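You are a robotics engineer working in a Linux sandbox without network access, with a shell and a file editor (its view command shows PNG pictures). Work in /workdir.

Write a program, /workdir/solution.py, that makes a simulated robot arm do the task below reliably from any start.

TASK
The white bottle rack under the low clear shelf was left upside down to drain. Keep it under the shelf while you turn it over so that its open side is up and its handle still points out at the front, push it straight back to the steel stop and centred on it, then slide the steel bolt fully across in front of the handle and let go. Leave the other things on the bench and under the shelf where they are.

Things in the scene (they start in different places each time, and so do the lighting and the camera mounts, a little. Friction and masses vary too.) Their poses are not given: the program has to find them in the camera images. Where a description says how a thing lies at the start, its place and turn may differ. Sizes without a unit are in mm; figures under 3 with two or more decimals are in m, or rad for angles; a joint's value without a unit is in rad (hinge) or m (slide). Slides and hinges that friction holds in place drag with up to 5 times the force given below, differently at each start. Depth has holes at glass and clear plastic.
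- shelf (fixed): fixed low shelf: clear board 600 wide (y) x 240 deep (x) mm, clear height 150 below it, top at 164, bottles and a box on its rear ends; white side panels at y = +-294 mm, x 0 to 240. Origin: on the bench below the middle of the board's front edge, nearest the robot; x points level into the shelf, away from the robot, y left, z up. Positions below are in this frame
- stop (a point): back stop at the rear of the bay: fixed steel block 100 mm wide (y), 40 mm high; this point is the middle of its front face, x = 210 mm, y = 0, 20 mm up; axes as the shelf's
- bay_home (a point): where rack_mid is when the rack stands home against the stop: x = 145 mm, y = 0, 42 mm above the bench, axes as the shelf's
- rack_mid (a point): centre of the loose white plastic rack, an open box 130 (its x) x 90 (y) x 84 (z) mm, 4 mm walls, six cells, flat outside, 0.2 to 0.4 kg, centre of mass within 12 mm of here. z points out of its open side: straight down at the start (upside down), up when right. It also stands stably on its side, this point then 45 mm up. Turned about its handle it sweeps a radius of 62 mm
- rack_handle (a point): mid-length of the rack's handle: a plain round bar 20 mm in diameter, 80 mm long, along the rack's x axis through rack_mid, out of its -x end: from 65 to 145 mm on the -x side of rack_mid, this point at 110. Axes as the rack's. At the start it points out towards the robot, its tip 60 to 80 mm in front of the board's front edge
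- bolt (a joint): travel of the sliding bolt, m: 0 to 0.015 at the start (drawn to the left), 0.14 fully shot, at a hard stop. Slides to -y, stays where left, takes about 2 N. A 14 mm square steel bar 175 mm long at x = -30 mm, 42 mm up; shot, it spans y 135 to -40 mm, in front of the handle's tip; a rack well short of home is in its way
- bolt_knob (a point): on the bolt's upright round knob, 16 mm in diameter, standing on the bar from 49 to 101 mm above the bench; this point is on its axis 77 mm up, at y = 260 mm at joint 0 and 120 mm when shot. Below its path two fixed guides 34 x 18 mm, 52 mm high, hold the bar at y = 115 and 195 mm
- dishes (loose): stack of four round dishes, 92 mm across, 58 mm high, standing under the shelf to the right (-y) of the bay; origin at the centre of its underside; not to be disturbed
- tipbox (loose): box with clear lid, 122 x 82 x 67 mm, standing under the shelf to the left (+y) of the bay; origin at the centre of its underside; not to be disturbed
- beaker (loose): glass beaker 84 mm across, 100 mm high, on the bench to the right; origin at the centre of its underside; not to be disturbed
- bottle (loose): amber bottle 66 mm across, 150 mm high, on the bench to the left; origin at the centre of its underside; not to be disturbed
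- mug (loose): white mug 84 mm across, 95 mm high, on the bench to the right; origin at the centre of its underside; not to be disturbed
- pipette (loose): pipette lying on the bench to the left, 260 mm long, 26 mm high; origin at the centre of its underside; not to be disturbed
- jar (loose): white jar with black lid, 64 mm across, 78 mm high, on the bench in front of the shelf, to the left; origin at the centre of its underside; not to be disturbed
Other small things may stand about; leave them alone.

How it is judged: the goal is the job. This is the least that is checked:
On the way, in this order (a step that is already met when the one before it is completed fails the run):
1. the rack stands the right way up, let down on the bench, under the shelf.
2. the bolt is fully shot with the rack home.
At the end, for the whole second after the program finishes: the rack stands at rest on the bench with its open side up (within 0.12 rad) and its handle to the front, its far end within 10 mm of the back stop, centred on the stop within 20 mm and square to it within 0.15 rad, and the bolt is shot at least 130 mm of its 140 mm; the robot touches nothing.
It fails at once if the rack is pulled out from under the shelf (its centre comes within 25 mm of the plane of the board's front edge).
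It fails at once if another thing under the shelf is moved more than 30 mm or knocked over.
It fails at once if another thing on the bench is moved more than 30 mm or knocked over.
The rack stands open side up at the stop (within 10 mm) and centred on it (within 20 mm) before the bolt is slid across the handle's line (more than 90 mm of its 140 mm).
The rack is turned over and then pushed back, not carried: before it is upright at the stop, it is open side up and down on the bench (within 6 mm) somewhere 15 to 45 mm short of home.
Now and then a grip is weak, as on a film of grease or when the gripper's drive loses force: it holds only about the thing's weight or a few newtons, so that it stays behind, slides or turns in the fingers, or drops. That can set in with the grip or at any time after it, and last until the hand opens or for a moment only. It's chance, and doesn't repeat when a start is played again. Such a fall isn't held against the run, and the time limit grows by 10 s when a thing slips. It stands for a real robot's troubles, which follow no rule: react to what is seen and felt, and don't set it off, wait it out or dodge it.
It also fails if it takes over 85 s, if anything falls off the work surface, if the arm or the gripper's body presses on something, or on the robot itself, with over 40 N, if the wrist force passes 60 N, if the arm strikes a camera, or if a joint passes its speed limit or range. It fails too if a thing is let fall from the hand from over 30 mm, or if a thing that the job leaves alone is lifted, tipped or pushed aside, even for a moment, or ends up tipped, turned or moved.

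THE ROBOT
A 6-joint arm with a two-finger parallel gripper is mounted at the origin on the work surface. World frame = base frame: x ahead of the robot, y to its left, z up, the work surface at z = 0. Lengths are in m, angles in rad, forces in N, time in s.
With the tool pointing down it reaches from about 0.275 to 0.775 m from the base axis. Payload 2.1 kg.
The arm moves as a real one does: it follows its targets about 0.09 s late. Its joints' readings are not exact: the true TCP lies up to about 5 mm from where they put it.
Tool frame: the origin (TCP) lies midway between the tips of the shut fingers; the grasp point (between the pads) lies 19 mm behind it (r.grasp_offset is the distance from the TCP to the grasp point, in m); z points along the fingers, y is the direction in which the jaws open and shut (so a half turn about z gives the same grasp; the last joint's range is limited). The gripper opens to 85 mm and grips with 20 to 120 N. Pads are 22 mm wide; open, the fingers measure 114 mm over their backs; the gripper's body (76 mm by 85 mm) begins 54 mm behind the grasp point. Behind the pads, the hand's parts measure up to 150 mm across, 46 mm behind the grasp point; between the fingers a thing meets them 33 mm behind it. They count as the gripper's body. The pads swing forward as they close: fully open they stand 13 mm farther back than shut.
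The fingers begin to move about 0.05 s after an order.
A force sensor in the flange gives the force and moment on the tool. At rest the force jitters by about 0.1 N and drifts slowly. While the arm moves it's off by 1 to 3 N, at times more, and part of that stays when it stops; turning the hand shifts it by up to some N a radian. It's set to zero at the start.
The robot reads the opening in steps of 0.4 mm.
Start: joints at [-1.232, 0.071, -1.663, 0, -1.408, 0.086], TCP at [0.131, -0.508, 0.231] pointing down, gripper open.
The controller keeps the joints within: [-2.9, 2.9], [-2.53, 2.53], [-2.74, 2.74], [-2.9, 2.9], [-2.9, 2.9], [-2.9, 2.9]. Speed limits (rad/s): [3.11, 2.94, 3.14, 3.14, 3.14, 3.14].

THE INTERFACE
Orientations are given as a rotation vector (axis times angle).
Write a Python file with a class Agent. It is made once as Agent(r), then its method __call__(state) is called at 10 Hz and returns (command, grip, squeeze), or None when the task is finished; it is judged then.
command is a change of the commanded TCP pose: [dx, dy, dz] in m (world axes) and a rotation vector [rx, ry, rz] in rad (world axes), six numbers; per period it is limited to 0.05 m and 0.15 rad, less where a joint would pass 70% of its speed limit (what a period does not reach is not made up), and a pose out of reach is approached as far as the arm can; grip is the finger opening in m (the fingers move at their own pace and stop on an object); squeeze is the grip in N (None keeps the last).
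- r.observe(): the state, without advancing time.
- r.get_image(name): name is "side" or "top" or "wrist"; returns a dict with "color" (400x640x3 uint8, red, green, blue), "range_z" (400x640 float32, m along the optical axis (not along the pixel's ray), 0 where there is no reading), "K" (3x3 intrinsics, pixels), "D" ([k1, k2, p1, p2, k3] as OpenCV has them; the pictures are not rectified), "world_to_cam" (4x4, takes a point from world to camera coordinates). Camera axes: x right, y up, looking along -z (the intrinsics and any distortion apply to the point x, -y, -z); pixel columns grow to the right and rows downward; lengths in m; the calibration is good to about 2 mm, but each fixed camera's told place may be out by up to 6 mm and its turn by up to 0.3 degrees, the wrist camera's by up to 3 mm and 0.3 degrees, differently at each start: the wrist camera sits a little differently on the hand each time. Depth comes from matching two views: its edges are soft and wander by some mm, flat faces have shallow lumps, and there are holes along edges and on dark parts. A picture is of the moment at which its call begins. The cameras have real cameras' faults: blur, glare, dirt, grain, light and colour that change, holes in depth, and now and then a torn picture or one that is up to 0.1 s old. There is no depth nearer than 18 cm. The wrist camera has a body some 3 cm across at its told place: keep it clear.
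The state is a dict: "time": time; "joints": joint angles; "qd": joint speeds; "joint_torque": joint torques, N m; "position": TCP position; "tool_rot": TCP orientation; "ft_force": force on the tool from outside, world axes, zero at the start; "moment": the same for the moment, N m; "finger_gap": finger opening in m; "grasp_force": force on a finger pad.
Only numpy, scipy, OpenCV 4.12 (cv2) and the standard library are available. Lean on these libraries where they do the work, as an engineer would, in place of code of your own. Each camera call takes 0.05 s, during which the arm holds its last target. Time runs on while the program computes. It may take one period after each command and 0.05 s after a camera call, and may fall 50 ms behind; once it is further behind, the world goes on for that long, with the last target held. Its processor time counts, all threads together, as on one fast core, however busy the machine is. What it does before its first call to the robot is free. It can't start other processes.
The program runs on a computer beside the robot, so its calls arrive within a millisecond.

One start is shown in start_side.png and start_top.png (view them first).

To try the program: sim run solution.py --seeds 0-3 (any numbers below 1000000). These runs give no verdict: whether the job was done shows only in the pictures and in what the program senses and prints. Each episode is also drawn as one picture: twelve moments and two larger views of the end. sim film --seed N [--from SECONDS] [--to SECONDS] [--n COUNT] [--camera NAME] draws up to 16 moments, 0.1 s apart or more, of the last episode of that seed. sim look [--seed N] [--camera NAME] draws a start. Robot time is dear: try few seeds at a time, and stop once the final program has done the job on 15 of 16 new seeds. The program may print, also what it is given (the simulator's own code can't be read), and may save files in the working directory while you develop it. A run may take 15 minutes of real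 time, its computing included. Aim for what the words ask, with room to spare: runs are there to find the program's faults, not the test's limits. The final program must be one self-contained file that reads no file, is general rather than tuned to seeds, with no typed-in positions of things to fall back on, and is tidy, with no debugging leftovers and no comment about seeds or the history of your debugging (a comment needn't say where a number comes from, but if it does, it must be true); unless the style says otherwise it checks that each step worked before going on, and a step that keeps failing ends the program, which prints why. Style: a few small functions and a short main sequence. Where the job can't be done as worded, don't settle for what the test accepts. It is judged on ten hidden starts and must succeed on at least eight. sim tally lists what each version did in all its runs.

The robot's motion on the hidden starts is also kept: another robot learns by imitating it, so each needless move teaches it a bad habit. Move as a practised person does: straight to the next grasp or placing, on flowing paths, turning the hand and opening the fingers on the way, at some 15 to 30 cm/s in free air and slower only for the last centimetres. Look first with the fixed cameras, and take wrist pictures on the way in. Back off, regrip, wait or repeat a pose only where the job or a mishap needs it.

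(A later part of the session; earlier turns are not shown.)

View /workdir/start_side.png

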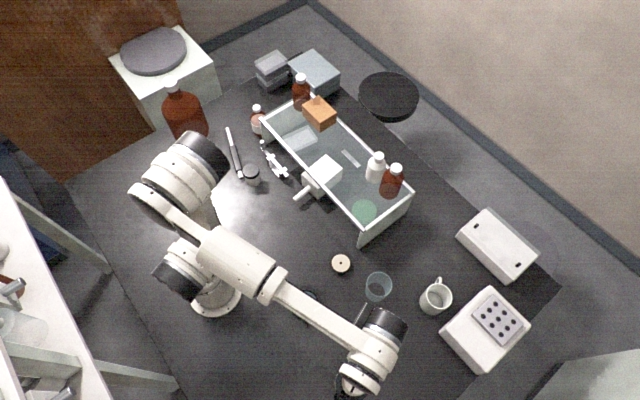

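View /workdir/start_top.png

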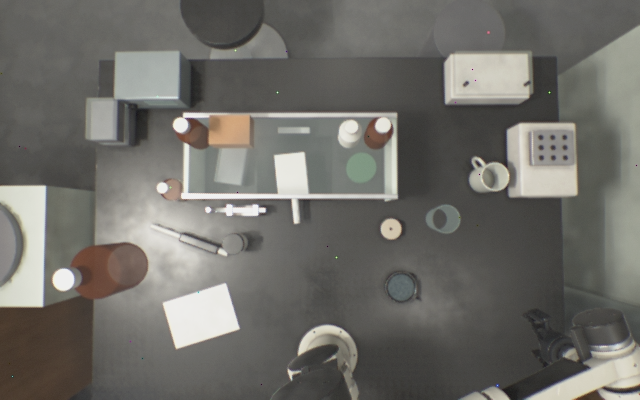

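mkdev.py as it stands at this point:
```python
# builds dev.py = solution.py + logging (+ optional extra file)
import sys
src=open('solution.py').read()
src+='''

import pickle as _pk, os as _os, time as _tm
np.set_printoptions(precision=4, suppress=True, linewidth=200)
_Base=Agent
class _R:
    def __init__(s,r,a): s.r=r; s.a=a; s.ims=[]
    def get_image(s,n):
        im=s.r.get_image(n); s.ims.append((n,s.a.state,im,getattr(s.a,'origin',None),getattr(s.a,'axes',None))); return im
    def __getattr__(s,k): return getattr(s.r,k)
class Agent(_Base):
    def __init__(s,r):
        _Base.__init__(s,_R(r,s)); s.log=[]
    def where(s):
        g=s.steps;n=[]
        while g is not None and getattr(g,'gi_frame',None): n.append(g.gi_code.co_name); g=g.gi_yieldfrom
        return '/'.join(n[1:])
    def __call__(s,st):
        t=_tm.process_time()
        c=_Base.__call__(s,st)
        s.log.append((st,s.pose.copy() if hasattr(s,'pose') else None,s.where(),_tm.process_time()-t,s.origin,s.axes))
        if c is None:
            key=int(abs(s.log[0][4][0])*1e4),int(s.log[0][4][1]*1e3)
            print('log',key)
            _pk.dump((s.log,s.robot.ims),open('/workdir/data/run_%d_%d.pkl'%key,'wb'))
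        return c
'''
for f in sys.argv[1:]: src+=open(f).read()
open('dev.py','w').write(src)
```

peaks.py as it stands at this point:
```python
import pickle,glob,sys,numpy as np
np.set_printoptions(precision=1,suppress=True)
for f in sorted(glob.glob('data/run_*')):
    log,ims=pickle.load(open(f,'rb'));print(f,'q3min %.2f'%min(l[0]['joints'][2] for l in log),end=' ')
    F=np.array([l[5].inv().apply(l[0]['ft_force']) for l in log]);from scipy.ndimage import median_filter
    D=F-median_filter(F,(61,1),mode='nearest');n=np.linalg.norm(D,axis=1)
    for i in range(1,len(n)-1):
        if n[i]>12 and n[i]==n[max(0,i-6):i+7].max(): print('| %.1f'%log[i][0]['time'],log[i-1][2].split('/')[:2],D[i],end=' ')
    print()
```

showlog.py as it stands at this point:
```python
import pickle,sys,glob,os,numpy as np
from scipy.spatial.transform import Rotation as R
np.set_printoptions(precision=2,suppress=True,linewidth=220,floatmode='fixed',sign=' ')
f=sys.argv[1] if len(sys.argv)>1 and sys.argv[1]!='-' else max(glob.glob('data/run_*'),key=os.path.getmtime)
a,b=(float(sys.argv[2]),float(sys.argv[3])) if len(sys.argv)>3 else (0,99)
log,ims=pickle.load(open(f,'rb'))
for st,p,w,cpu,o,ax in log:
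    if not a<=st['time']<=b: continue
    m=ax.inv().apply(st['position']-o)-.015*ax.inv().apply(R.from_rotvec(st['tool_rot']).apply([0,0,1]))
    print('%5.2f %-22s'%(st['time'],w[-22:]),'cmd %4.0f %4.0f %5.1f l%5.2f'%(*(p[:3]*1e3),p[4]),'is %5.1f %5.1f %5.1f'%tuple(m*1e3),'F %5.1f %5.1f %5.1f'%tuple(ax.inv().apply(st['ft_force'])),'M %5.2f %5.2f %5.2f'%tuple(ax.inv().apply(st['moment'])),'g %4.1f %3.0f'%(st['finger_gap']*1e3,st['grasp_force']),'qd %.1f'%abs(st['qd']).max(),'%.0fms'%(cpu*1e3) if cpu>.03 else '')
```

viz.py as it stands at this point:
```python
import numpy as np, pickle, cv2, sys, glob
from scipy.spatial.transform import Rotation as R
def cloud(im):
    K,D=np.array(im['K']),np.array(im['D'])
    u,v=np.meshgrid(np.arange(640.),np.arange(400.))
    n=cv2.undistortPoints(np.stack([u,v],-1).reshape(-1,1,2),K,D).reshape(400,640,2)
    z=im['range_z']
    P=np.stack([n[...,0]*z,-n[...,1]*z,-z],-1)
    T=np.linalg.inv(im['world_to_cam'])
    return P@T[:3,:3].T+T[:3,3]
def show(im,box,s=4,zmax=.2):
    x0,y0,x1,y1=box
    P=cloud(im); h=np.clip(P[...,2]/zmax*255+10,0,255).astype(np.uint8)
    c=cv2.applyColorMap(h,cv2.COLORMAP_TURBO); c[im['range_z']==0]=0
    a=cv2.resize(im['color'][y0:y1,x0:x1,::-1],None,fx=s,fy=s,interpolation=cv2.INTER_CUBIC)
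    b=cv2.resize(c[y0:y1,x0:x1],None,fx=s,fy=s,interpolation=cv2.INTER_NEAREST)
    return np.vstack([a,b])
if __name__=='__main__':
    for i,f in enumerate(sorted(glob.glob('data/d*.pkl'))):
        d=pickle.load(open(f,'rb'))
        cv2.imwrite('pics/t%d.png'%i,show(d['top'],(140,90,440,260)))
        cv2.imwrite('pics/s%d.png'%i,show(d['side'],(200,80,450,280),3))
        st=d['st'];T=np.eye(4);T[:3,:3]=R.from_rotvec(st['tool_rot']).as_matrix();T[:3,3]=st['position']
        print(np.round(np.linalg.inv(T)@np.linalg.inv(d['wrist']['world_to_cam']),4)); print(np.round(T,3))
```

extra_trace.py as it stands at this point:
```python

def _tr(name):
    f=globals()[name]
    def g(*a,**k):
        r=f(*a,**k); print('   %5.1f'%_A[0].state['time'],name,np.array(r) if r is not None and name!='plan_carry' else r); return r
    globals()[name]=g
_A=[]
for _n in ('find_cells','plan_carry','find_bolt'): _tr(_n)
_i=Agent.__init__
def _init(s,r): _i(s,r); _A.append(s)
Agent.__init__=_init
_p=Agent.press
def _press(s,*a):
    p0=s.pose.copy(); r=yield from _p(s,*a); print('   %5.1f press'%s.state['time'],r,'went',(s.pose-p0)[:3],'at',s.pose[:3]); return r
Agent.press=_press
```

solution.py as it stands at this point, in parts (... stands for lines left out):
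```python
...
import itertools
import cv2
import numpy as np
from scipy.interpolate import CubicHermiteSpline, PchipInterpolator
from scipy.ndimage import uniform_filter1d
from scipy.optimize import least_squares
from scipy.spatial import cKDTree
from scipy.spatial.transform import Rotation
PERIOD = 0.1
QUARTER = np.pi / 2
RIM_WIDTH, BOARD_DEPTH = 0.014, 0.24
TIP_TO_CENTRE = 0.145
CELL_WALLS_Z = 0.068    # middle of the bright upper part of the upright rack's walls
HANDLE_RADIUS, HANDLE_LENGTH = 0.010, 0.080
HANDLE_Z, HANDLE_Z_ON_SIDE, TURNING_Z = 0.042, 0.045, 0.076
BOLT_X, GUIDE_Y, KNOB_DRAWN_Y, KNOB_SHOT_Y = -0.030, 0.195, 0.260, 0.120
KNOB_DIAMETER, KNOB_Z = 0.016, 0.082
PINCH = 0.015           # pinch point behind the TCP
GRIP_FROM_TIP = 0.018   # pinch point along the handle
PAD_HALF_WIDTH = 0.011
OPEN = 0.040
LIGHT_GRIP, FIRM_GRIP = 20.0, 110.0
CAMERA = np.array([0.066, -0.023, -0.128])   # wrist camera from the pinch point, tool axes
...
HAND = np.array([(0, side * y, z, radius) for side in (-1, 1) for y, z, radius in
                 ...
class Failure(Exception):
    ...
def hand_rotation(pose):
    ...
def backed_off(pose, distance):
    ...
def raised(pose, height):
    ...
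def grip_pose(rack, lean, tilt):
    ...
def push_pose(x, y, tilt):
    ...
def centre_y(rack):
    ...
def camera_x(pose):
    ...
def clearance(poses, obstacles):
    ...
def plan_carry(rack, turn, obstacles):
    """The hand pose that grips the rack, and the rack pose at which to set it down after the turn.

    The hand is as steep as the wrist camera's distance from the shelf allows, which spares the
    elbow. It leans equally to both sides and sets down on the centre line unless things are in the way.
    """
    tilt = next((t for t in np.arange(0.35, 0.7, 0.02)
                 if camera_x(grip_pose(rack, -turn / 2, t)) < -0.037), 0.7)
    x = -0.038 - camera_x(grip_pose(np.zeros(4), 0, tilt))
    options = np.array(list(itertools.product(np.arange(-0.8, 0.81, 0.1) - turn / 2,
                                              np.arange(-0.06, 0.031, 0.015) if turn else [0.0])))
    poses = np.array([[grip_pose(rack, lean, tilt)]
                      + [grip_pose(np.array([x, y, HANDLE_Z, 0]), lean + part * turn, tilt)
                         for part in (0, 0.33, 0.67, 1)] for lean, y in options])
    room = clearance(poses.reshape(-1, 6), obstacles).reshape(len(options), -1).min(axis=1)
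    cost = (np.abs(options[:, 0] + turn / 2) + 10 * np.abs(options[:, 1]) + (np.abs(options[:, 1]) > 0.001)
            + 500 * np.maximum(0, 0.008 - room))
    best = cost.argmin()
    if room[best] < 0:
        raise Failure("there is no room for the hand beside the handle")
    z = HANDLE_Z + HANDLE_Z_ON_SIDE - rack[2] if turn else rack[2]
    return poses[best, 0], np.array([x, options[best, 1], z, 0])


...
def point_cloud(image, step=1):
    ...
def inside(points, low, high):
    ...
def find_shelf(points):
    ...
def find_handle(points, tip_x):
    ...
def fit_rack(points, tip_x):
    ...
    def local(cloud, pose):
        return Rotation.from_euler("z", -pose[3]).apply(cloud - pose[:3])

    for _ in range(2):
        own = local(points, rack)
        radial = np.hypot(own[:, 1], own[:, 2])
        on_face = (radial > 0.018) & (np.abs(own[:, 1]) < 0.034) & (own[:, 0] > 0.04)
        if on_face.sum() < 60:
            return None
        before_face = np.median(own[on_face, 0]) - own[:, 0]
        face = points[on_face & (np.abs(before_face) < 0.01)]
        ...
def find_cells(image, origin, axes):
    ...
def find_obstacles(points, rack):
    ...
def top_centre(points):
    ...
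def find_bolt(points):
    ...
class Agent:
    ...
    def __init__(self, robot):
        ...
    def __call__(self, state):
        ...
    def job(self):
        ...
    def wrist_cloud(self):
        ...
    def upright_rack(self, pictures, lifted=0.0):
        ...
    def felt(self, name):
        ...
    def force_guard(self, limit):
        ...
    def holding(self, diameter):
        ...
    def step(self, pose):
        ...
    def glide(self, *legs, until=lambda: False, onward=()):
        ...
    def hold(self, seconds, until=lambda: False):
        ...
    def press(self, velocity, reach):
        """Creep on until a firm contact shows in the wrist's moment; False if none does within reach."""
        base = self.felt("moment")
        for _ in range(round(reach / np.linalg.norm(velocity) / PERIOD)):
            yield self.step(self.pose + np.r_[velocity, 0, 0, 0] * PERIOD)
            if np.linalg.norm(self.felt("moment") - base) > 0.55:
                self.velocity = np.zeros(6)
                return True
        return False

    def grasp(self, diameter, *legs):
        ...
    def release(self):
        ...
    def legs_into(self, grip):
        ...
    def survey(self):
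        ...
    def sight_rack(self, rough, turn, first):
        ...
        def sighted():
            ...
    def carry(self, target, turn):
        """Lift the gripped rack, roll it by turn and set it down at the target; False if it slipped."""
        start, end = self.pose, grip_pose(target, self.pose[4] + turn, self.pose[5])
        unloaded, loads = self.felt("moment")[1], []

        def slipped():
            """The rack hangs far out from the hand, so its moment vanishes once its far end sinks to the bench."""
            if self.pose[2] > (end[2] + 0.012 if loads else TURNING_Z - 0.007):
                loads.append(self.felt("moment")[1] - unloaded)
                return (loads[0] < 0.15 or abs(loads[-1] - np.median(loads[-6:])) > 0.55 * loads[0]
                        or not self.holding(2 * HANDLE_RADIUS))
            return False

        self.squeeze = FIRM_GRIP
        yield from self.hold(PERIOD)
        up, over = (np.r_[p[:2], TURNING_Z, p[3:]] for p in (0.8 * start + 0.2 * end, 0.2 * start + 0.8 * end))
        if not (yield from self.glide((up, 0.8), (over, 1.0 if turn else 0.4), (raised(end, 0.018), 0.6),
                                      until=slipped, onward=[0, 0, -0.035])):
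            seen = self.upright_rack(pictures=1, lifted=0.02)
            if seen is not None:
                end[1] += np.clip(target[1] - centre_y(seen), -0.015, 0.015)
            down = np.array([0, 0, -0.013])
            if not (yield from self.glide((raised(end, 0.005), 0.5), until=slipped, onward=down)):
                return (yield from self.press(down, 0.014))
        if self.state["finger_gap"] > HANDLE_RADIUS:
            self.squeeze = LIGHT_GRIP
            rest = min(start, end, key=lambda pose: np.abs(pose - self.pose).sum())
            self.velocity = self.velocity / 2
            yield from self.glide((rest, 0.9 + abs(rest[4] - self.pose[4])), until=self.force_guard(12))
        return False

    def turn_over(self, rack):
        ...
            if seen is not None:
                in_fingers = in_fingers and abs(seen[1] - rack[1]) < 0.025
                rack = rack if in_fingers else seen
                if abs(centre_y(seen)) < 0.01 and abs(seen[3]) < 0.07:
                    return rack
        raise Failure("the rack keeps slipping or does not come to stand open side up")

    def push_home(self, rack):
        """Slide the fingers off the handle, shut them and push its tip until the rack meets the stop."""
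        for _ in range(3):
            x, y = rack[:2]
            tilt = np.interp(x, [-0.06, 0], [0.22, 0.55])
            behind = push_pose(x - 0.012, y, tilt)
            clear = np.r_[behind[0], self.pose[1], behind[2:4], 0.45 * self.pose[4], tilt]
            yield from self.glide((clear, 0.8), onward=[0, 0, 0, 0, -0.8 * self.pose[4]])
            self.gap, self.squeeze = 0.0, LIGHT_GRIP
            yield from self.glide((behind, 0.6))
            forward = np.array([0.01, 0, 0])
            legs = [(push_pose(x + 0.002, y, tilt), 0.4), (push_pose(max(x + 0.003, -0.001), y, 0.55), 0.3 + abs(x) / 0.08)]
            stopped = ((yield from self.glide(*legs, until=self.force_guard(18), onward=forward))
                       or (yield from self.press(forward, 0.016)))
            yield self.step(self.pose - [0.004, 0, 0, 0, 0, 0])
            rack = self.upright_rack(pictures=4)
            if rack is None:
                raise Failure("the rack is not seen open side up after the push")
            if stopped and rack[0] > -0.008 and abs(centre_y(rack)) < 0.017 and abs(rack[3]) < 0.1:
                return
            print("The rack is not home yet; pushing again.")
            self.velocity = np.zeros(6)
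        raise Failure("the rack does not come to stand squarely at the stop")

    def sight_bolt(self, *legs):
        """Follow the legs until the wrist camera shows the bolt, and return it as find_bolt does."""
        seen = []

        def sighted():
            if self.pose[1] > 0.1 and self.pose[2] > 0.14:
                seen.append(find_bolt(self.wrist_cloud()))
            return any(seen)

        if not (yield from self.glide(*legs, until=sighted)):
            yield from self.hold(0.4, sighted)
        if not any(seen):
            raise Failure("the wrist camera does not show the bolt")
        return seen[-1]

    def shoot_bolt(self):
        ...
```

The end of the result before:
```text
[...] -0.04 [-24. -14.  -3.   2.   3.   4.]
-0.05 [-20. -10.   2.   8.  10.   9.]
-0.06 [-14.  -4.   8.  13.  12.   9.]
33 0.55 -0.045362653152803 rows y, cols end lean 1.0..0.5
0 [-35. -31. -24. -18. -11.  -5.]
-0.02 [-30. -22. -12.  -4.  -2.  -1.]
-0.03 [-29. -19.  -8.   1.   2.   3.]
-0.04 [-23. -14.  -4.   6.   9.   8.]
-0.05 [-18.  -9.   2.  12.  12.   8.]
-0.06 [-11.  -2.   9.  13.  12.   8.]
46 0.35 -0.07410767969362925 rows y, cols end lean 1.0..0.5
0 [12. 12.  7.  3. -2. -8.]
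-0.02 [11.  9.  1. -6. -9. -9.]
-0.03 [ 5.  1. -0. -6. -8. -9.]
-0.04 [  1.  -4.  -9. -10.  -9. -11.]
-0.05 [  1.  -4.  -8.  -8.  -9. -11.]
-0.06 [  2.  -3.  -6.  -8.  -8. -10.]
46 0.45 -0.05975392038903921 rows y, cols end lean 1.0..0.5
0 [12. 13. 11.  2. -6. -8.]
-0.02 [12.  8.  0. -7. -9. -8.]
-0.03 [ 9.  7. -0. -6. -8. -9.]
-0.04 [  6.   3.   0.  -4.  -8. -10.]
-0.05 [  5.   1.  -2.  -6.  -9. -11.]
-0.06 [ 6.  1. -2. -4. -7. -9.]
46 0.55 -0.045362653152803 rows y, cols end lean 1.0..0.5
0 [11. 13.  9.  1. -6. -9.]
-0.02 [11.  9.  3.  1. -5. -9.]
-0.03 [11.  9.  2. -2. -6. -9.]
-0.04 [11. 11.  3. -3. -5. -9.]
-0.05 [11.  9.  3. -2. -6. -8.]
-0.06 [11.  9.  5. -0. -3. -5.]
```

```bash
cd /workdir; python3 - <<'E'
s=open('solution.py').read()
def rep(a,b):
    global s
    assert s.count(a)==1,a
    s=s.replace(a,b)
rep("np.arange(-0.06, 0.031, 0.015) if turn else [0.0]","[0.0, -0.025, 0.025, -0.04, -0.055] if turn else [0.0]")
rep("(np.abs(options[:, 1]) > 0.001)","(options[:, 1] != 0)")
rep('''        """Creep on until a firm contact shows in the wrist's moment; False if none does within reach."""
        base = self.felt("moment")
''','''        """Creep on until a firm contact shows in the wrist's force or moment; False if none does within reach."""
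        base, pushed = self.felt("moment"), self.force_guard(9)
''')
rep('''if np.linalg.norm(self.felt("moment") - base) > 0.55:''','''if pushed() or np.linalg.norm(self.felt("moment") - base) > 0.5:''')
rep('''            if self.pose[2] > (end[2] + 0.012 if loads else TURNING_Z - 0.007):
                loads.append(self.felt("moment")[1] - unloaded)
                return (loads[0] < 0.15 or abs(loads[-1] - np.median(loads[-6:])) > 0.55 * loads[0]
                        or not self.holding(2 * HANDLE_RADIUS))
            return False
''','''            if self.pose[2] > (end[2] + 0.012 if loads else TURNING_Z - 0.007):
                loads.append(self.felt("moment")[1] - unloaded)
                if loads[0] < 0.15 or abs(loads[-1] - np.median(loads[-6:])) > 0.55 * loads[0]:
                    return True
            return self.state["grasp_force"] < FIRM_GRIP / 2 or not self.holding(2 * HANDLE_RADIUS)
''')
rep('''        yield from self.hold(PERIOD)
''','''        yield from self.hold(0.3, lambda: self.state["grasp_force"] > 0.8 * FIRM_GRIP)
''')
rep("forward = np.array([0.01, 0, 0])","forward = np.array([0.008, 0, 0])")
rep("max(x + 0.003, -0.001)","max(x + 0.003, -0.003)")
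rep("self.press(forward, 0.016)","self.press(forward, 0.018)")
open('solution.py','w').write(s)
E
cat > mkslip.py <<'E'
import sys
name,which,lean,dur,gap=sys.argv[1:]
open(name,'w').write(open('dev.py').read()+f'''

_c=Agent.__call__
def _call(s,st):
    d=s.__dict__; d.setdefault('n',0); d.setdefault('t0',None); d.setdefault('inc',False)
    active=s.t0 is not None and st['time']<s.t0+{dur}+.15 and s.inc and s.n=={which}
    if active: st=dict(st,grasp_force=108.)
    c=_c(s,st)
    inc='carry' in s.where(); s.n+= inc and not s.inc; s.inc=inc
    if inc and s.n=={which} and s.t0 is None and s.pose[4]>{lean}: s.t0=st['time']; print('   LOOSEN',s.t0)
    if c is not None and s.t0 is not None and inc and s.n=={which} and st['time']<s.t0+{dur}: c=(c[0],{gap},20.)
    return c
Agent.__call__=_call
''')
E
sed -i "s/,'find_bolt')/,'fit_rack')/" extra_trace.py
rm data/run_*; python3 mkdev.py extra_trace.py
python3 mkslip.py slipA.py 1 0.05 9 0.0197; python3 mkslip.py slipB.py 2 -0.15 0.2 0.0205; python3 mkslip.py slipC.py 2 0.45 9 0.0197
sim run slipA.py --seeds 5 >a.txt & sim run slipB.py --seeds 6 >b.txt & sim run slipC.py --seeds 7 > c.txt; wait; cat a.txt b.txt c.txt; python3 peaks.py
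```

```text
seed 5: ran (28.65 s)
  peaks (forces smoothed over 0.04 s; joint_speed as a share of its limit): {'wrist_N': 16.13, 'joint_speed': 0.67}
  printed:
         0.0 plan_carry (array([-0.0555,  0.0093,  0.042 ,  0.    , -0.7854,  0.35  ]), array([-0.0741,  0.    ,  0.045 ,  0.    ]))
         2.5 fit_rack [-0.0774  0.0106  0.0424 -0.0989]
         2.6 fit_rack [-0.077   0.0106  0.0426 -0.1011]
         2.8 fit_rack [-0.0772  0.0105  0.0427 -0.0993]
         2.8 plan_carry (array([-0.0587,  0.0099,  0.042 , -0.0993, -0.7854,  0.35  ]), array([-0.0741,  0.    ,  0.045 ,  0.    ]))
       LOOSEN 5.8
    The rack was not held; looking at it again.
         8.4 find_cells None
         8.4 find_cells None
         8.4 find_cells None
         8.4 plan_carry (array([-0.0561,  0.    ,  0.045 ,  0.    , -0.7854,  0.35  ]), array([-0.0741,  0.    ,  0.042 ,  0.    ]))
        10.6 fit_rack [-0.0559  0.0043  0.045  -0.0137]
        10.7 fit_rack [-0.0756  0.0036  0.045   0.0073]
        10.8 fit_rack [-0.0557  0.0038  0.0451 -0.0023]
        10.8 plan_carry (array([-0.0379,  0.0038,  0.045 , -0.0023, -0.7854,  0.47  ]), array([-0.0569,  0.    ,  0.042 ,  0.    ]))
        15.3 find_cells [-0.081  0.002  0.042 -0.   ]
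        16.2 press True went [ 0.      0.     -0.0052] at [-0.0389 -0.002   0.0418]
        16.4 find_cells [-0.081  0.     0.042 -0.   ]
        20.9 press True went [0.0128 0.     0.    ] at [-0.0074 -0.002   0.049 ]
        21.0 find_cells [-0.003 -0.002  0.042 -0.   ]
        26.2 press True went [ 0.     -0.0078  0.    ] at [-0.0292  0.1184  0.082 ]
    log (4785, -6)
seed 5 drawn, picture: /workdir/pics/film_30_5.png
1 run
seed 6: ran (42.25 s)
  peaks (forces smoothed over 0.04 s; joint_speed as a share of its limit): {'wrist_N': 52.36, 'joint_speed': 0.57}
  printed:
         0.0 plan_carry (array([-0.0441,  0.0099,  0.042 ,  0.    , -0.7854,  0.43  ]), array([-0.0626,  0.    ,  0.045 ,  0.    ]))
         2.6 fit_rack [-0.0659  0.0122  0.0355 -0.0402]
         2.8 fit_rack [-0.0657  0.0119  0.0356 -0.0384]
         3.0 fit_rack [-0.0655  0.0116  0.0356 -0.033 ]
         3.0 plan_carry (array([-0.0433,  0.0156,  0.042 , -0.0384, -0.7854,  0.41  ]), array([-0.0655,  0.    ,  0.045 ,  0.    ]))
         7.2 find_cells None
         8.2 press True went [ 0.      0.     -0.0052] at [-0.0475  0.      0.0448]
         8.3 find_cells None
         8.3 plan_carry (array([-0.0475,  0.    ,  0.045 ,  0.    , -0.7854,  0.41  ]), array([-0.0655,  0.    ,  0.042 ,  0.    ]))
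       LOOSEN 12.1
    The rack was not held; looking at it again.
        13.4 find_cells [-0.0791  0.0209  0.042   0.16  ]
        13.4 plan_carry (array([-0.0614,  0.0238,  0.042 ,  0.16  , -0.    ,  0.35  ]), array([-0.0741,  0.    ,  0.042 ,  0.    ]))
        15.3 fit_rack [-0.0312  0.0312  0.0424  0.1768]
        15.5 fit_rack [-0.031   0.0311  0.0425  0.1755]
        15.7 fit_rack [-0.0329  0.0331  0.0426  0.048 ]
        15.7 plan_carry (array([-0.0135,  0.0343,  0.0425,  0.1755, -0.    ,  0.63  ]), array([-0.0339,  0.    ,  0.0425,  0.    ]))
    The rack was not held; looking at it again.
        19.3 find_cells [-0.0851  0.0169  0.042   0.16  ]
        19.3 plan_carry (array([-0.0674,  0.0198,  0.042 ,  0.16  , -0.    ,  0.35  ]), array([-0.0741,  0.    ,  0.042 ,  0.    ]))
        21.2 fit_rack [-0.0368  0.0272  0.0425  0.1724]
        21.4 fit_rack [-0.0368  0.0272  0.0425  0.1688]
        21.6 fit_rack [-0.0368  0.0273  0.0426  0.1656]
        21.6 plan_carry (array([-0.0191,  0.0302,  0.0425,  0.1688, -0.    ,  0.59  ]), array([-0.0396,  0.    ,  0.0425,  0.    ]))
        25.1 find_cells [-0.087 -0.004  0.042 -0.   ]
        26.2 press True went [ 0.      0.     -0.0078] at [-0.0216  0.004   0.0397]
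        26.4 find_cells [-0.087  0.     0.042 -0.   ]
        31.3 press False went [0.0176 0.     0.    ] at [-0.0026  0.004   0.049 ]
        31.4 find_cells [-0.021  0.     0.042 -0.   ]
    The rack is not home yet; pushing again.
        36.0 press False went [0.0176 0.     0.    ] at [-0.0026  0.      0.049 ]
        36.1 find_cells [-0.021 -0.004  0.042 -0.   ]
    The rack is not home yet; pushing again.
        40.8 press False went [0.0176 0.     0.    ] at [-0.0026 -0.004   0.049 ]
        40.9 find_cells [-0.023 -0.008  0.042 -0.   ]
    The rack is not home yet; pushing again.
    Stopped: the rack does not come to stand squarely at the stop
    log (4710, 46)
seed 6 drawn, picture: /workdir/pics/film_32_6.png
1 run
seed 7: ran (27.2 s)
  peaks (forces smoothed over 0.04 s; joint_speed as a share of its limit): {'wrist_N': 22.62, 'joint_speed': 0.57}
  printed:
         0.0 plan_carry (array([-0.0546,  0.0108,  0.042 ,  0.    , -0.7854,  0.37  ]), array([-0.0712,  0.    ,  0.045 ,  0.    ]))
         2.5 fit_rack [-0.0789  0.0094  0.0428  0.0835]
         2.6 fit_rack [-0.0789  0.0093  0.0428  0.0831]
         2.8 fit_rack [-0.0788  0.0092  0.043   0.084 ]
         2.8 plan_carry (array([-0.0533,  0.016 ,  0.042 ,  0.0835, -0.7854,  0.43  ]), array([-0.0626,  0.    ,  0.045 ,  0.    ]))
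         7.0 find_cells None
         8.1 press True went [ 0.      0.     -0.0065] at [-0.0446  0.      0.0435]
         8.2 find_cells None
         8.2 plan_carry (array([-0.0446,  0.    ,  0.045 ,  0.    , -0.7854,  0.43  ]), array([-0.0626,  0.    ,  0.042 ,  0.    ]))
       LOOSEN 12.8
    The rack was not held; looking at it again.
        15.0 find_cells [-0.069 -0.008  0.042 -0.   ]
        19.4 press True went [0.0104 0.     0.    ] at [-0.0098 -0.008   0.049 ]
        19.4 find_cells [ 0.001 -0.008  0.042 -0.   ]
        24.8 press True went [ 0.     -0.0078  0.    ] at [-0.026   0.1201  0.082 ]
    log (4939, -29)
seed 7 drawn, picture: /workdir/pics/film_31_7.png
1 run
data/run_4710_46.pkl q3min -2.70 | 12.5 ['turn_over', 'carry'] [-8.4  1.7 10.7] | 26.2 ['turn_over', 'carry'] [-27.9  -2.2  39.5] 
data/run_4785_-6.pkl q3min -2.59 | 16.2 ['turn_over', 'carry'] [-5.6  1.7 11.1] | 20.9 ['push_home', '_press'] [-13.4   0.2  10.5] | 25.6 ['shoot_bolt', 'glide'] [  0.5   5.2 -12.8] 
data/run_4939_-29.pkl q3min -2.56 | 23.9 ['shoot_bolt', 'glide'] [-7.   2.6 -9.8] | 24.8 ['shoot_bolt', '_press'] [-12.3  15.6  -8.4]
```

```bash
cd /workdir; python3 showlog.py data/run_4710_46.pkl 11.9 13.5; echo;  python3 showlog.py data/run_4710_46.pkl 25.2 32.4 | cut -c1-150; cat > v13.py <<'E'
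from viz import *
o=[]
for f,ts in (('data/run_4710_46.pkl',(15.3,21.2)),('data/run_4785_-6.pkl',(10.6,))):
    log,ims=pickle.load(open(f,'rb'))
    for t in ts:
        n,st,im,oo,ax=min((i for i in ims if i[0]=='wrist'),key=lambda i:abs(i[1]['time']-t));o.append(show(im,(0,0,640,400),1))
cv2.imwrite('pics/k.png',np.hstack(o))
E
python3 v13.py
```

View /workdir/pics/k.png

```text
11.90 turn_over/carry/glide  cmd  -48    0  76.0 l-0.24 is -48.0  -1.0  76.4 F  -3.6  -0.8  -2.5 M -0.48  0.90 -0.06 g 16.6 108 qd 1.5 
12.00 turn_over/carry/glide  cmd  -48    0  76.0 l-0.16 is -48.4  -1.0  76.2 F  -3.6  -1.0  -2.6 M -0.37  0.89 -0.05 g 16.6 108 qd 1.8 
12.10 turn_over/carry/glide  cmd  -48    0  76.0 l-0.08 is -48.4  -0.1  76.8 F  -3.4  -0.7  -2.8 M -0.28  0.87 -0.05 g 16.6 108 qd 1.8 
12.20 turn_over/carry/glide  cmd  -48    0  75.7 l-0.05 is -48.1   0.6  77.1 F  -3.2  -0.8  -0.3 M -0.13  0.40 -0.06 g 20.2 108 qd 1.7 
12.30 turn_over/carry/glide  cmd  -48    0  74.7 l-0.05 is -47.2   2.7  77.9 F  -3.0  -0.1  -0.3 M  0.03  0.42 -0.02 g 20.5 108 qd 0.9 
12.40 turn_over/carry/glide  cmd  -48    0  73.2 l-0.07 is -47.1   3.4  77.6 F  -8.5   0.2   4.9 M  0.20  0.88  0.13 g 17.7 108 qd 0.3 
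12.50 ver/release/hold/glide cmd  -48    0  73.2 l-0.07 is -47.2   2.4  76.5 F -11.6   0.8   9.9 M  0.41  1.14  0.29 g 17.7  21 qd 0.2 
12.60 ver/release/hold/glide cmd  -48    0  73.2 l-0.07 is -46.7   0.9  75.4 F  -2.6  -1.4  -0.3 M -0.08  0.35 -0.07 g 23.4   0 qd 0.1 
12.70 turn_over/glide        cmd  -49   -0  75.7 l-0.07 is -46.8  -0.0  74.7 F  -3.3  -0.7  -0.9 M -0.01  0.39 -0.04 g 38.2   0 qd 0.0 
12.80 turn_over/glide        cmd  -51   -1  82.2 l-0.07 is -47.4  -0.1  74.4 F  -3.2  -0.9  -0.9 M -0.05  0.35 -0.07 g 40.0   0 qd 0.1 
12.90 turn_over/glide        cmd  -55   -1  91.2 l-0.07 is -49.7  -0.8  76.2 F  -3.1  -0.5  -1.5 M -0.04  0.37 -0.06 g 40.0   0 qd 0.2 
13.00 turn_over/glide        cmd  -60   -2 100.9 l-0.07 is -52.6  -1.4  83.1 F  -3.3  -1.2  -1.2 M -0.05  0.38 -0.07 g 40.0   0 qd 0.4 
13.10 turn_over/glide        cmd  -63   -2 109.8 l-0.07 is -55.9  -1.8  92.9 F  -2.9  -1.3  -0.8 M -0.06  0.37 -0.07 g 40.0   0 qd 0.4 
13.20 turn_over/glide        cmd  -66   -3 116.4 l-0.07 is -59.6  -2.2 103.0 F  -2.9  -0.4  -1.3 M -0.06  0.36 -0.06 g 40.0   0 qd 0.4 
13.30 turn_over/glide        cmd  -67   -3 118.9 l-0.07 is -63.0  -2.7 111.9 F  -3.0  -1.4  -1.2 M -0.05  0.35 -0.07 g 40.0   0 qd 0.3 
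13.40 _over/sight_rack/glide cmd  -70   -3 122.3 l-0.07 is -65.3  -2.9 118.1 F  -2.9  -0.9  -1.1 M -0.05  0.36 -0.07 g 40.0   0 qd 0.2 

25.25 turn_over/carry/glide  cmd  -22    1  54.0 l-0.00 is -21.8  -0.3  59.6 F  -2.7  -1.1  -3.1 M -0.03  0.92 -0.08 g 17.0 108 qd 0.2 
25.35 turn_over/carry/glide  cmd  -22    2  51.3 l-0.00 is -21.3   0.3  57.3 F  -2.4  -1.0  -3.1 M -0.02  0.89 -0.06 g 17.0 107 qd 0.2 
25.45 turn_over/carry/glide  cmd  -22    4  49.1 l-0.00 is -21.5   0.8  53.9 F  -2.5  -0.7  -3.3 M -0.01  0.91 -0.08 g 17.0 107 qd 0.2 
25.55 turn_over/carry/glide  cmd  -22    4  47.5 l-0.00 is -21.7   2.0  51.1 F  -2.3  -1.0  -3.8 M -0.01  0.92 -0.07 g 17.0 108 qd 0.2 
25.65 ver/carry/_press/press cmd  -22    4  46.2 l-0.00 is -21.7   3.2  49.0 F  -2.5  -1.0  -3.9 M -0.00  0.91 -0.06 g 17.0 107 qd 0.1 
25.75 ver/carry/_press/press cmd  -22    4  44.9 l-0.00 is -21.6   3.8  47.5 F  -2.6  -0.9  -3.4 M -0.02  0.91 -0.06 g 17.0 107 qd 0.1 
25.85 ver/carry/_press/press cmd  -22    4  43.6 l-0.00 is -21.6   4.1  46.3 F  -2.6  -1.0  -3.5 M -0.01  0.91 -0.06 g 17.0 107 qd 0.1 
25.95 ver/carry/_press/press cmd  -22    4  42.3 l-0.00 is -21.5   4.2  45.1 F  -2.8  -1.1  -3.5 M -0.02  0.91 -0.07 g 17.0 107 qd 0.1 
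26.05 ver/carry/_press/press cmd  -22    4  41.0 l-0.00 is -21.5   4.1  43.8 F  -2.7  -1.1  -3.4 M -0.02  0.92 -0.07 g 17.0 107 qd 0.1 
26.15 ver/carry/_press/press cmd  -22    4  39.7 l-0.00 is -21.5   4.0  42.5 F  -3.8  -1.0  -2.3 M -0.04  0.73 -0.07 g 17.0 107 qd 0.1 
26.25 ver/release/hold/glide cmd  -22    4  39.7 l-0.00 is -20.8   4.1  42.2 F -30.8  -3.2  37.8 M -0.34  0.89 -0.36 g 17.0 113 qd 0.1 
26.35 ver/release/hold/glide cmd  -22    4  39.7 l-0.00 is -20.5   4.3  41.6 F  -2.5  -1.4  -1.1 M -0.03  0.45 -0.08 g 23.0   0 qd 0.0 
26.45 push_home/glide        cmd  -24    4  40.3 l-0.00 is -21.3   4.0  40.3 F  -2.8  -1.2  -1.5 M -0.01  0.46 -0.07 g 37.5   0 qd 0.0 
26.60 push_home/glide        cmd  -29    4  41.7 l-0.00 is -22.6   3.4  39.2 F  -2.3  -0.9  -1.2 M -0.00  0.47 -0.07 g 40.0   0 qd 0.3 
26.70 push_home/glide        cmd  -36    4  43.8 l-0.00 is -26.1   2.3  38.7 F  -2.2  -0.7  -0.9 M -0.02  0.44 -0.06 g 40.0   0 qd 0.8 
26.80 push_home/glide        cmd  -44    4  46.2 l-0.00 is -30.9   2.1  40.5 F  -2.1  -1.3  -1.1 M -0.01  0.43 -0.07 g 40.0   0 qd 1.0 
26.90 push_home/glide        cmd  -53    4  48.5 l-0.00 is -37.6   2.4  43.3 F  -2.6  -1.1  -1.3 M -0.01  0.41 -0.08 g 40.0   0 qd 0.9 
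27.00 push_home/glide        cmd  -60    4  50.6 l-0.00 is -45.4   2.8  46.0 F  -2.5  -0.9  -1.7 M -0.01  0.36 -0.06 g 40.0   0 qd 0.7 
27.10 push_home/glide        cmd  -65    4  52.0 l-0.00 is -53.2   3.3  48.5 F  -2.9  -0.1  -0.8 M -0.01  0.34 -0.07 g 40.0   0 qd 0.6 
27.20 push_home/glide        cmd  -67    4  52.6 l-0.00 is -60.0   3.6  50.6 F  -3.0  -1.6  -0.9 M -0.02  0.33 -0.07 g 40.0   0 qd 0.4 
27.30 push_home/glide        cmd  -68    4  53.0 l-0.00 is -64.2   3.7  52.3 F  -2.9  -1.0   0.1 M -0.03  0.31 -0.06 g 40.0   0 qd 0.2 
27.40 push_home/glide        cmd  -69    4  53.1 l-0.00 is -66.8   3.7  52.8 F  -3.0  -0.9  -1.0 M -0.02  0.31 -0.07 g 34.0   0 qd 0.1 
27.50 push_home/glide        cmd  -68    4  53.0 l-0.00 is -68.2   3.7  53.0 F  -4.0  -2.2   1.9 M -0.22  0.36 -0.14 g 19.1  10 qd 0.1 
27.60 push_home/glide        cmd  -68    4  52.8 l-0.00 is -68.4   3.8  53.2 F  -1.8  -0.7  -1.8 M -0.02  0.18 -0.07 g 18.8  22 qd 0.0 
27.70 push_home/glide        cmd  -67    4  52.7 l-0.00 is -68.4   3.8  53.1 F  -4.3  -0.8  -1.3 M -0.03  0.57 -0.06 g 18.8  22 qd 0.0 
27.80 push_home/glide        cmd  -67    4  52.6 l-0.00 is -67.7   3.8  53.1 F  -6.5  -0.4   2.2 M  0.07  0.80 -0.04 g 18.8  22 qd 0.0 
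27.90 push_home/glide        cmd  -65    4  52.6 l 0.00 is -67.4   3.6  52.7 F  -8.8  -0.4   4.9 M  0.10  0.97 -0.00 g 18.8  22 qd 0.0 
28.00 push_home/glide        cmd  -62    4  52.6 l 0.00 is -66.9   3.6  52.7 F  -8.5  -1.2   4.7 M -0.05  0.99 -0.09 g 18.8  22 qd 0.0 
28.10 push_home/glide        cmd  -57    4  52.6 l 0.00 is -65.4   3.8  52.5 F  -8.9  -0.9   4.9 M -0.10  1.02 -0.14 g 18.8  22 qd 0.1 
28.20 push_home/glide        cmd  -53    4  52.6 l 0.00 is -61.5   3.8  52.8 F  -8.4  -0.7   4.5 M  0.02  0.98 -0.07 g 18.8  22 qd 0.2 
28.30 push_home/glide        cmd  -49    4  52.4 l 0.00 is -57.2   3.7  52.6 F  -8.3  -0.7   5.1 M  0.06  0.99 -0.05 g 18.8  22 qd 0.2 
28.40 push_home/glide        cmd  -44    4  52.0 l 0.00 is -53.0   3.7  52.3 F  -8.9  -0.9   5.3 M -0.02  0.99 -0.10 g 18.8  22 qd 0.1 
28.50 push_home/glide        cmd  -39    4  51.5 l 0.00 is -48.2   3.7  52.2 F  -8.1  -0.8   3.6 M -0.02  0.94 -0.10 g 18.8  22 qd 0.3 
28.60 push_home/glide        cmd  -34    4  50.8 l 0.00 is -42.8   3.4  52.0 F  -5.7  -1.1   0.4 M  0.02  0.89 -0.05 g 18.8  22 qd 0.4 
28.70 push_home/glide        cmd  -29    4  50.1 l 0.00 is -38.0   3.1  51.0 F  -6.3  -1.3  -0.4 M -0.02  0.93 -0.11 g 18.8  22 qd 0.5 
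28.80 push_home/glide        cmd  -25    4  49.6 l 0.00 is -32.9   3.0  50.5 F  -6.3  -1.1   0.6 M -0.06  0.98 -0.14 g 18.8  21 qd 0.6 
28.90 push_home/glide        cmd  -22    4  49.2 l 0.00 is -28.3   3.1  49.9 F  -5.7  -0.4   0.2 M  0.02  0.86 -0.04 g 18.8  21 qd 0.6 
29.00 push_home/glide        cmd  -20    4  49.0 l 0.00 is -24.7   3.1  49.3 F  -5.9  -0.6   0.2 M -0.02  0.83 -0.10 g 18.8  21 qd 0.6 
29.10 push_home/_press/press cmd  -19    4  49.0 l 0.00 is -22.4   3.3  48.7 F  -5.6  -1.6  -0.5 M -0.11  0.92 -0.17 g 18.8  21 qd 0.3 
29.20 push_home/_press/press cmd  -19    4  49.0 l 0.00 is -20.6   3.8  49.1 F  -5.4  -1.7  -0.1 M -0.16  0.88 -0.20 g 18.8  21 qd 0.1 
29.30 push_home/_press/press cmd  -18    4  49.0 l 0.00 is -19.8   3.8  48.9 F  -6.1  -1.1   0.2 M -0.03  0.91 -0.11 g 18.8  21 qd 0.0 
29.40 push_home/_press/press cmd  -17    4  49.0 l 0.00 is -18.8   3.8  49.0 F  -5.8  -0.9   0.3 M -0.02  0.92 -0.09 g 18.8  21 qd 0.0 
29.50 push_home/_press/press cmd  -16    4  49.0 l 0.00 is -17.8   3.8  49.1 F  -5.8  -1.0   0.3 M -0.01  0.92 -0.08 g 18.8  21 qd 0.0 
29.60 push_home/_press/press cmd  -15    4  49.0 l 0.00 is -17.0   3.8  49.1 F  -4.9  -1.0  -0.1 M -0.00  0.90 -0.06 g 18.8  21 qd 0.0 
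29.70 push_home/_press/press cmd  -15    4  49.0 l 0.00 is -16.1   3.8  49.2 F  -5.6  -0.8   0.2 M  0.00  0.88 -0.05 g 18.8  21 qd 0.0 
29.80 push_home/_press/press cmd  -14    4  49.0 l 0.00 is -15.3   3.8  49.2 F  -5.5  -1.2   0.4 M -0.01  0.90 -0.07 g 18.8  21 qd 0.0 
29.90 push_home/_press/press cmd  -13    4  49.0 l 0.00 is -14.5   3.8  49.2 F  -6.1  -0.7   0.5 M -0.02  0.90 -0.08 g 18.8  21 qd 0.0 
30.00 push_home/_press/press cmd  -12    4  49.0 l 0.00 is -13.7   3.8  49.3 F  -6.1  -0.9   0.9 M -0.02  0.91 -0.08 g 18.8  21 qd 0.0 
30.10 push_home/_press/press cmd  -11    4  49.0 l 0.00 is -12.9   3.8  49.3 F  -5.7  -0.8  -0.0 M -0.03  0.91 -0.09 g 18.8  21 qd 0.0 
30.20 push_home/_press/press cmd  -11    4  49.0 l 0.00 is -12.1   3.8  49.3 F  -5.9  -0.7   0.1 M -0.03  0.92 -0.09 g 18.8  21 qd 0.0 
30.30 push_home/_press/press cmd  -10    4  49.0 l 0.00 is -11.3   3.8  49.2 F  -5.8  -1.5   0.4 M -0.04  0.90 -0.09 g 18.8  21 qd 0.0 
30.40 push_home/_press/press cmd   -9    4  49.0 l 0.00 is -10.4   3.8  49.3 F  -5.7  -1.3   0.6 M -0.05  0.91 -0.09 g 18.8  21 qd 0.0 
30.50 push_home/_press/press cmd   -8    4  49.0 l 0.00 is  -9.6   3.8  49.3 F  -5.6  -1.1   0.4 M -0.04  0.90 -0.09 g 18.8  21 qd 0.0 
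30.60 push_home/_press/press cmd   -7    4  49.0 l 0.00 is  -8.9   3.8  49.2 F  -6.2  -0.9   0.5 M -0.03  0.91 -0.09 g 18.8  21 qd 0.0 
30.70 push_home/_press/press cmd   -7    4  49.0 l 0.00 is  -8.1   3.8  49.3 F  -5.9  -0.7   0.3 M -0.03  0.91 -0.10 g 18.8  21 qd 0.0 
30.80 push_home/_press/press cmd   -6    4  49.0 l 0.00 is  -7.3   3.8  49.2 F  -5.7  -0.9   0.3 M -0.03  0.90 -0.08 g 18.8  21 qd 0.0 
30.90 push_home/_press/press cmd   -5    4  49.0 l 0.00 is  -6.4   3.8  49.3 F  -5.9  -1.2   1.0 M -0.03  0.90 -0.08 g 18.8  21 qd 0.0 
31.00 push_home/_press/press cmd   -4    4  49.0 l 0.00 is  -5.6   3.8  49.3 F  -5.9  -0.8   0.6 M -0.03  0.92 -0.09 g 18.8  21 qd 0.0 
31.10 push_home/_press/press cmd   -3    4  49.0 l 0.00 is  -4.8   3.8  49.3 F  -5.9  -0.9   0.6 M -0.03  0.92 -0.09 g 18.8  21 qd 0.0 
31.20 push_home/_press/press cmd   -3    4  49.0 l 0.00 is  -4.0   3.8  49.3 F  -5.9  -1.0   0.4 M -0.03  0.91 -0.09 g 18.8  21 qd 0.0 
31.30 push_home              cmd   -7    4  49.0 l 0.00 is  -3.2   3.8  49.3 F  -5.8  -0.9   0.3 M -0.03  0.92 -0.09 g 18.8  21 qd 0.0 
31.40 push_home/glide        cmd   -8    4  49.1 l 0.00 is  -3.1   3.8  49.3 F  -1.3  -0.9  -2.0 M -0.04  0.43 -0.10 g 18.8  20 qd 0.1 
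31.55 push_home/glide        cmd  -13    4  49.3 l 0.00 is  -6.4   3.7  49.7 F  -2.1  -1.2  -2.5 M  0.01  0.47 -0.10 g 18.8  20 qd 0.1 
31.65 push_home/glide        cmd  -20    4  49.7 l 0.00 is  -9.0   3.7  49.7 F  -0.8  -0.8  -1.6 M  0.04  0.33 -0.06 g 18.8  20 qd 0.3 
31.75 push_home/glide        cmd  -28    4  50.0 l 0.00 is -14.2   3.6  49.6 F  -1.3  -1.2  -0.9 M  0.01  0.18 -0.09 g 18.8  20 qd 0.4 
31.85 push_home/glide        cmd  -36    4  50.4 l 0.00 is -20.7   3.8  50.3 F  -0.3  -0.9  -1.0 M  0.01  0.05 -0.08 g 18.8  20 qd 0.4 
31.95 push_home/glide        cmd  -43    4  50.7 l 0.00 is -28.1   3.9  51.0 F  -1.0  -1.2  -0.3 M -0.02 -0.05 -0.08 g 18.8  20 qd 0.4 
32.05 push_home/glide        cmd  -47    4  50.9 l 0.00 is -35.3   4.1  51.8 F  -0.2  -0.6   0.8 M -0.03 -0.17 -0.08 g 18.8  20 qd 0.3 
32.15 push_home/glide        cmd  -49    4  51.0 l 0.00 is -41.7   4.2  52.2 F   0.3  -0.7   0.6 M -0.02 -0.32 -0.06 g 18.8  21 qd 0.2 
32.25 push_home/glide        cmd  -51    4  51.0 l 0.00 is -46.1   4.2  52.3 F   0.4  -1.3   1.3 M -0.03 -0.46 -0.07 g 18.8  21 qd 0.1 
32.35 push_home/glide        cmd  -51    3  51.0 l 0.00 is -48.5   4.1  51.9 F   0.8  -0.8   2.1 M  0.04 -0.53 -0.07 g 18.8  21 qd 0.1
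```

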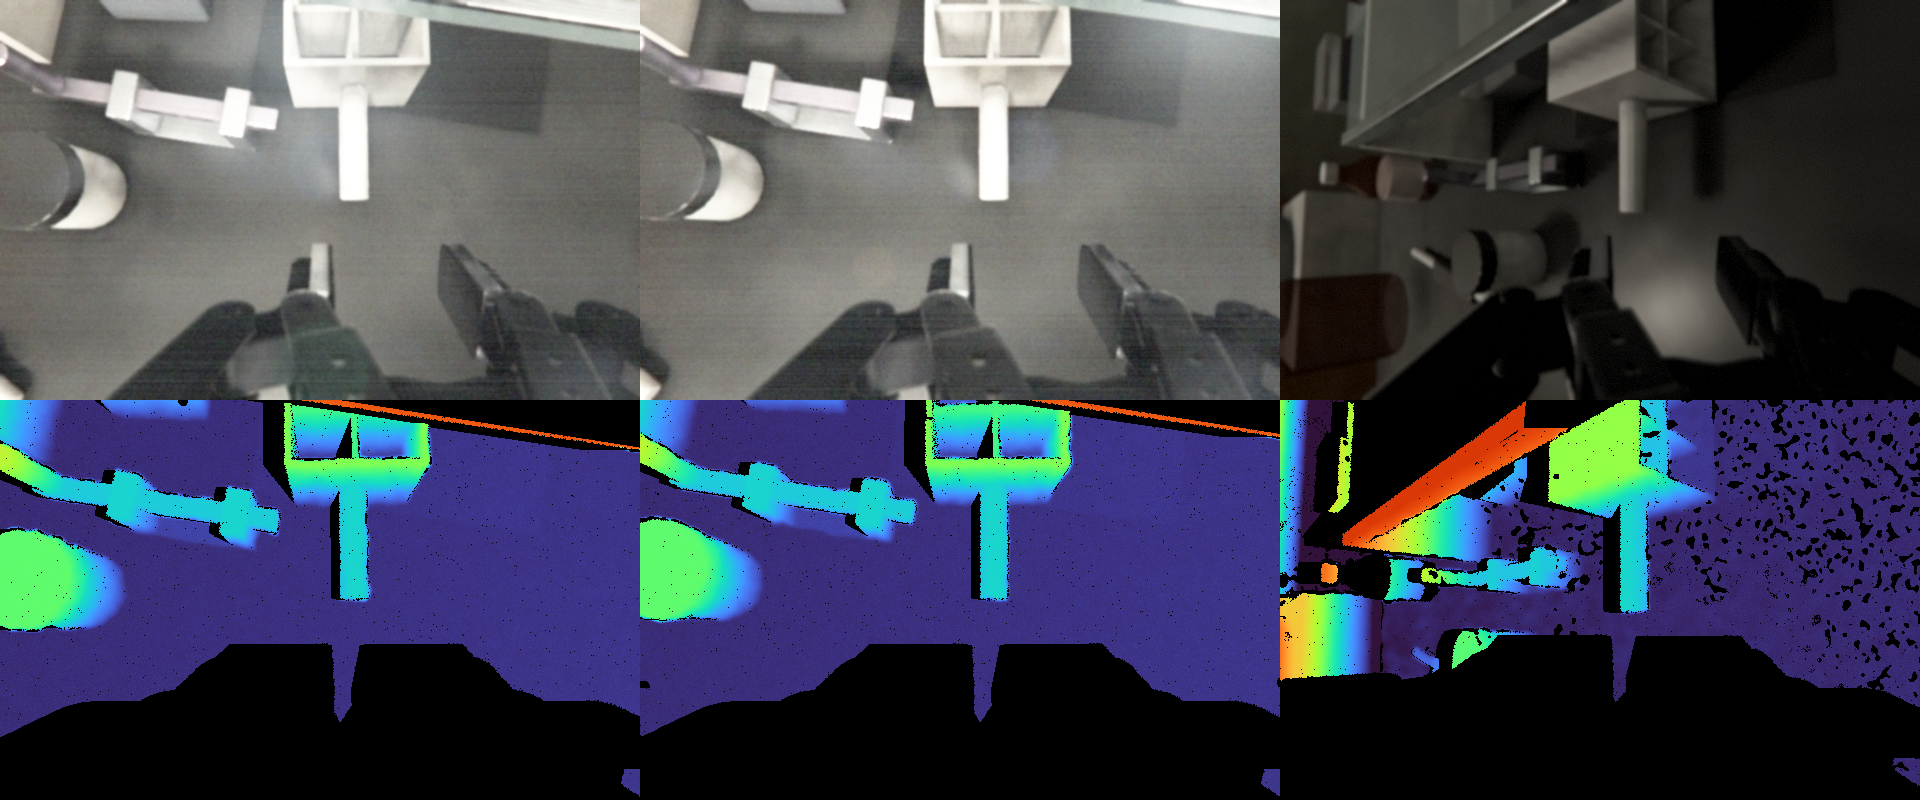

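```bash
cd /workdir; python3 showlog.py data/run_4785_-6.pkl | awk '{for(i=1;i<=NF;i++) if($i=="qd" && $(i+1)>1.85) print}' | cut -c1-160; python3 - <<'E'
s=open('solution.py').read()
def rep(a,b):
    global s
    assert s.count(a)==1,a
    s=s.replace(a,b)
rep('''        before_face = np.median(own[on_face, 0]) - own[:, 0]
''','''        before_face = np.percentile(own[on_face, 0], 10) - own[:, 0]   # the cells' walls lie farther in
''')
rep("- base) > 0.5:","- base) > 0.35:")
rep("until=self.force_guard(12))","until=self.force_guard(25))")
a=s.index('    def push_home');b=s.index('    def sight_bolt')
s=s[:a]+'''    def push(self, x, y):
        """Get behind the handle's tip at x, y, shut the fingers and push; True if the stop was felt."""
        tilt = np.interp(x, [-0.06, 0], [0.22, 0.55])   # the wrist camera must stay clear of the shelf
        behind = push_pose(x - 0.012, y, tilt)
        clear = np.r_[behind[0], self.pose[1], behind[2:4], 0.45 * self.pose[4], tilt]
        yield from self.glide((clear, 0.8), onward=[0, 0, 0, 0, -0.8 * self.pose[4]])
        self.gap, self.squeeze = 0.0, LIGHT_GRIP
        yield from self.glide((behind, 0.6))
        if not self.holding(0.0):
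            yield from self.release()
            return False
        forward = np.array([0.008, 0, 0])
        legs = [(push_pose(x + 0.002, y, tilt), 0.4), (push_pose(max(x + 0.003, -0.003), y, 0.55), 0.3 + abs(x) / 0.08)]
        stopped = ((yield from self.glide(*legs, until=self.force_guard(18), onward=forward))
                   or (yield from self.press(forward, 0.018)))
        yield self.step(self.pose - [0.004, 0, 0, 0, 0, 0])
        return stopped

    def push_home(self, rack):
        """Push the rack until it is both felt and seen to stand squarely at the stop."""
        for _ in range(3):
            stopped = yield from self.push(*rack[:2])
            rack = self.upright_rack(pictures=4)
            if rack is None:
                raise Failure("the rack is not seen open side up after the push")
            if stopped and rack[0] > -0.008 and abs(centre_y(rack)) < 0.017 and abs(rack[3]) < 0.1:
                return
            print("The rack is not home yet; pushing again.")
        raise Failure("the rack does not come to stand squarely at the stop")

'''+s[b:]
open('solution.py','w').write(s)
E
cat > v14.py <<'E'
from solution import *
import pickle,glob
np.set_printoptions(precision=4,suppress=True,linewidth=200)
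for f in sorted(glob.glob('data/run_*')):
    log,ims=pickle.load(open(f,'rb'));print(f)
    for n,st,im,oo,ax in ims:
        if n=='wrist':
            c=ax.inv().apply(point_cloud(im,2)-oo);print('  %.1f'%st['time'],fit_rack(c,-.07),fit_rack(c,-.05),fit_rack(c,-.09))
E
python3 v14.py
```

```text
 9.55 _over/sight_rack/glide cmd -105  -32 163.4 l-0.30 is -103.5  -7.4 167.1 F  -2.3  -1.7  -1.3 M -0.20  0.36  0.11 g 40.0   0 qd 2.0 
 9.65 _over/sight_rack/glide cmd -107  -48 161.0 l-0.41 is -105.2 -19.5 166.1 F  -1.7  -2.8  -0.1 M -0.29  0.35  0.10 g 40.0   0 qd 2.1 
 9.75 _over/sight_rack/glide cmd -108  -65 158.3 l-0.53 is -106.6 -34.5 164.4 F  -2.0  -3.5  -0.8 M -0.40  0.34  0.13 g 40.0   0 qd 2.0 
data/run_4710_46.pkl
  2.6 [-0.0659  0.0122  0.0355 -0.0403] [-0.0659  0.0122  0.0355 -0.0403] [-0.0659  0.0122  0.0355 -0.0403]
  2.8 [-0.0657  0.0119  0.0356 -0.0384] [-0.0657  0.0119  0.0356 -0.0385] [-0.0657  0.0119  0.0356 -0.0384]
  3.0 [-0.0655  0.0116  0.0356 -0.033 ] [-0.0655  0.0116  0.0356 -0.033 ] [-0.0655  0.0116  0.0356 -0.033 ]
  15.3 [-0.0726  0.0245  0.0422  0.1702] [-0.0726  0.0245  0.0422  0.1703] [-0.0726  0.0245  0.0422  0.1702]
  15.5 [-0.0726  0.0244  0.0424  0.1722] [-0.0726  0.0244  0.0424  0.1722] [-0.0726  0.0244  0.0424  0.1722]
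  15.7 [-0.0725  0.0246  0.0424  0.1722] [-0.0725  0.0246  0.0424  0.1722] [-0.0725  0.0246  0.0424  0.1724]
  21.2 [-0.0784  0.0209  0.0423  0.1627] [-0.0784  0.0209  0.0423  0.1626] [-0.0784  0.0209  0.0423  0.1628]
  21.4 [-0.0784  0.0209  0.0424  0.1652] [-0.0784  0.0209  0.0424  0.1652] [-0.0784  0.0209  0.0424  0.1652]
  21.6 [-0.0784  0.0208  0.0424  0.1661] [-0.0784  0.0208  0.0424  0.1661] [-0.0784  0.0208  0.0424  0.1661]
data/run_4785_-6.pkl
  2.5 [-0.0774  0.0106  0.0424 -0.0992] [-0.0774  0.0106  0.0424 -0.0992] [-0.0774  0.0106  0.0424 -0.0992]
  2.6 [-0.077   0.0106  0.0426 -0.1014] [-0.077   0.0106  0.0426 -0.1016] [-0.077   0.0106  0.0426 -0.1014]
  2.8 [-0.0772  0.0105  0.0427 -0.0991] [-0.0772  0.0105  0.0427 -0.0991] [-0.0772  0.0105  0.0427 -0.0991]
  10.6 [-0.0756  0.0036  0.045   0.0113] [-0.0756  0.0036  0.045   0.0113] [-0.0756  0.0036  0.045   0.0113]
  10.7 [-0.0756  0.0036  0.045   0.0071] [-0.0756  0.0036  0.045   0.0071] [-0.0756  0.0036  0.045   0.0071]
  10.8 [-0.0755  0.0033  0.0451  0.0112] [-0.0755  0.0033  0.0451  0.0112] [-0.0755  0.0033  0.0451  0.0112]
  22.2 None None None
  27.3 None None None
data/run_4939_-29.pkl
  2.5 [-0.0789  0.0094  0.0429  0.0829] [-0.0789  0.0094  0.0429  0.0829] [-0.0789  0.0094  0.0429  0.0828]
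  2.6 [-0.0789  0.0093  0.0428  0.0829] [-0.0789  0.0093  0.0428  0.0829] [-0.0789  0.0093  0.0428  0.0828]
  2.8 [-0.0788  0.0092  0.043   0.084 ] [-0.0788  0.0092  0.043   0.084 ] [-0.0788  0.0092  0.043   0.0841]
  20.7 None None None
  25.9 None None None
```

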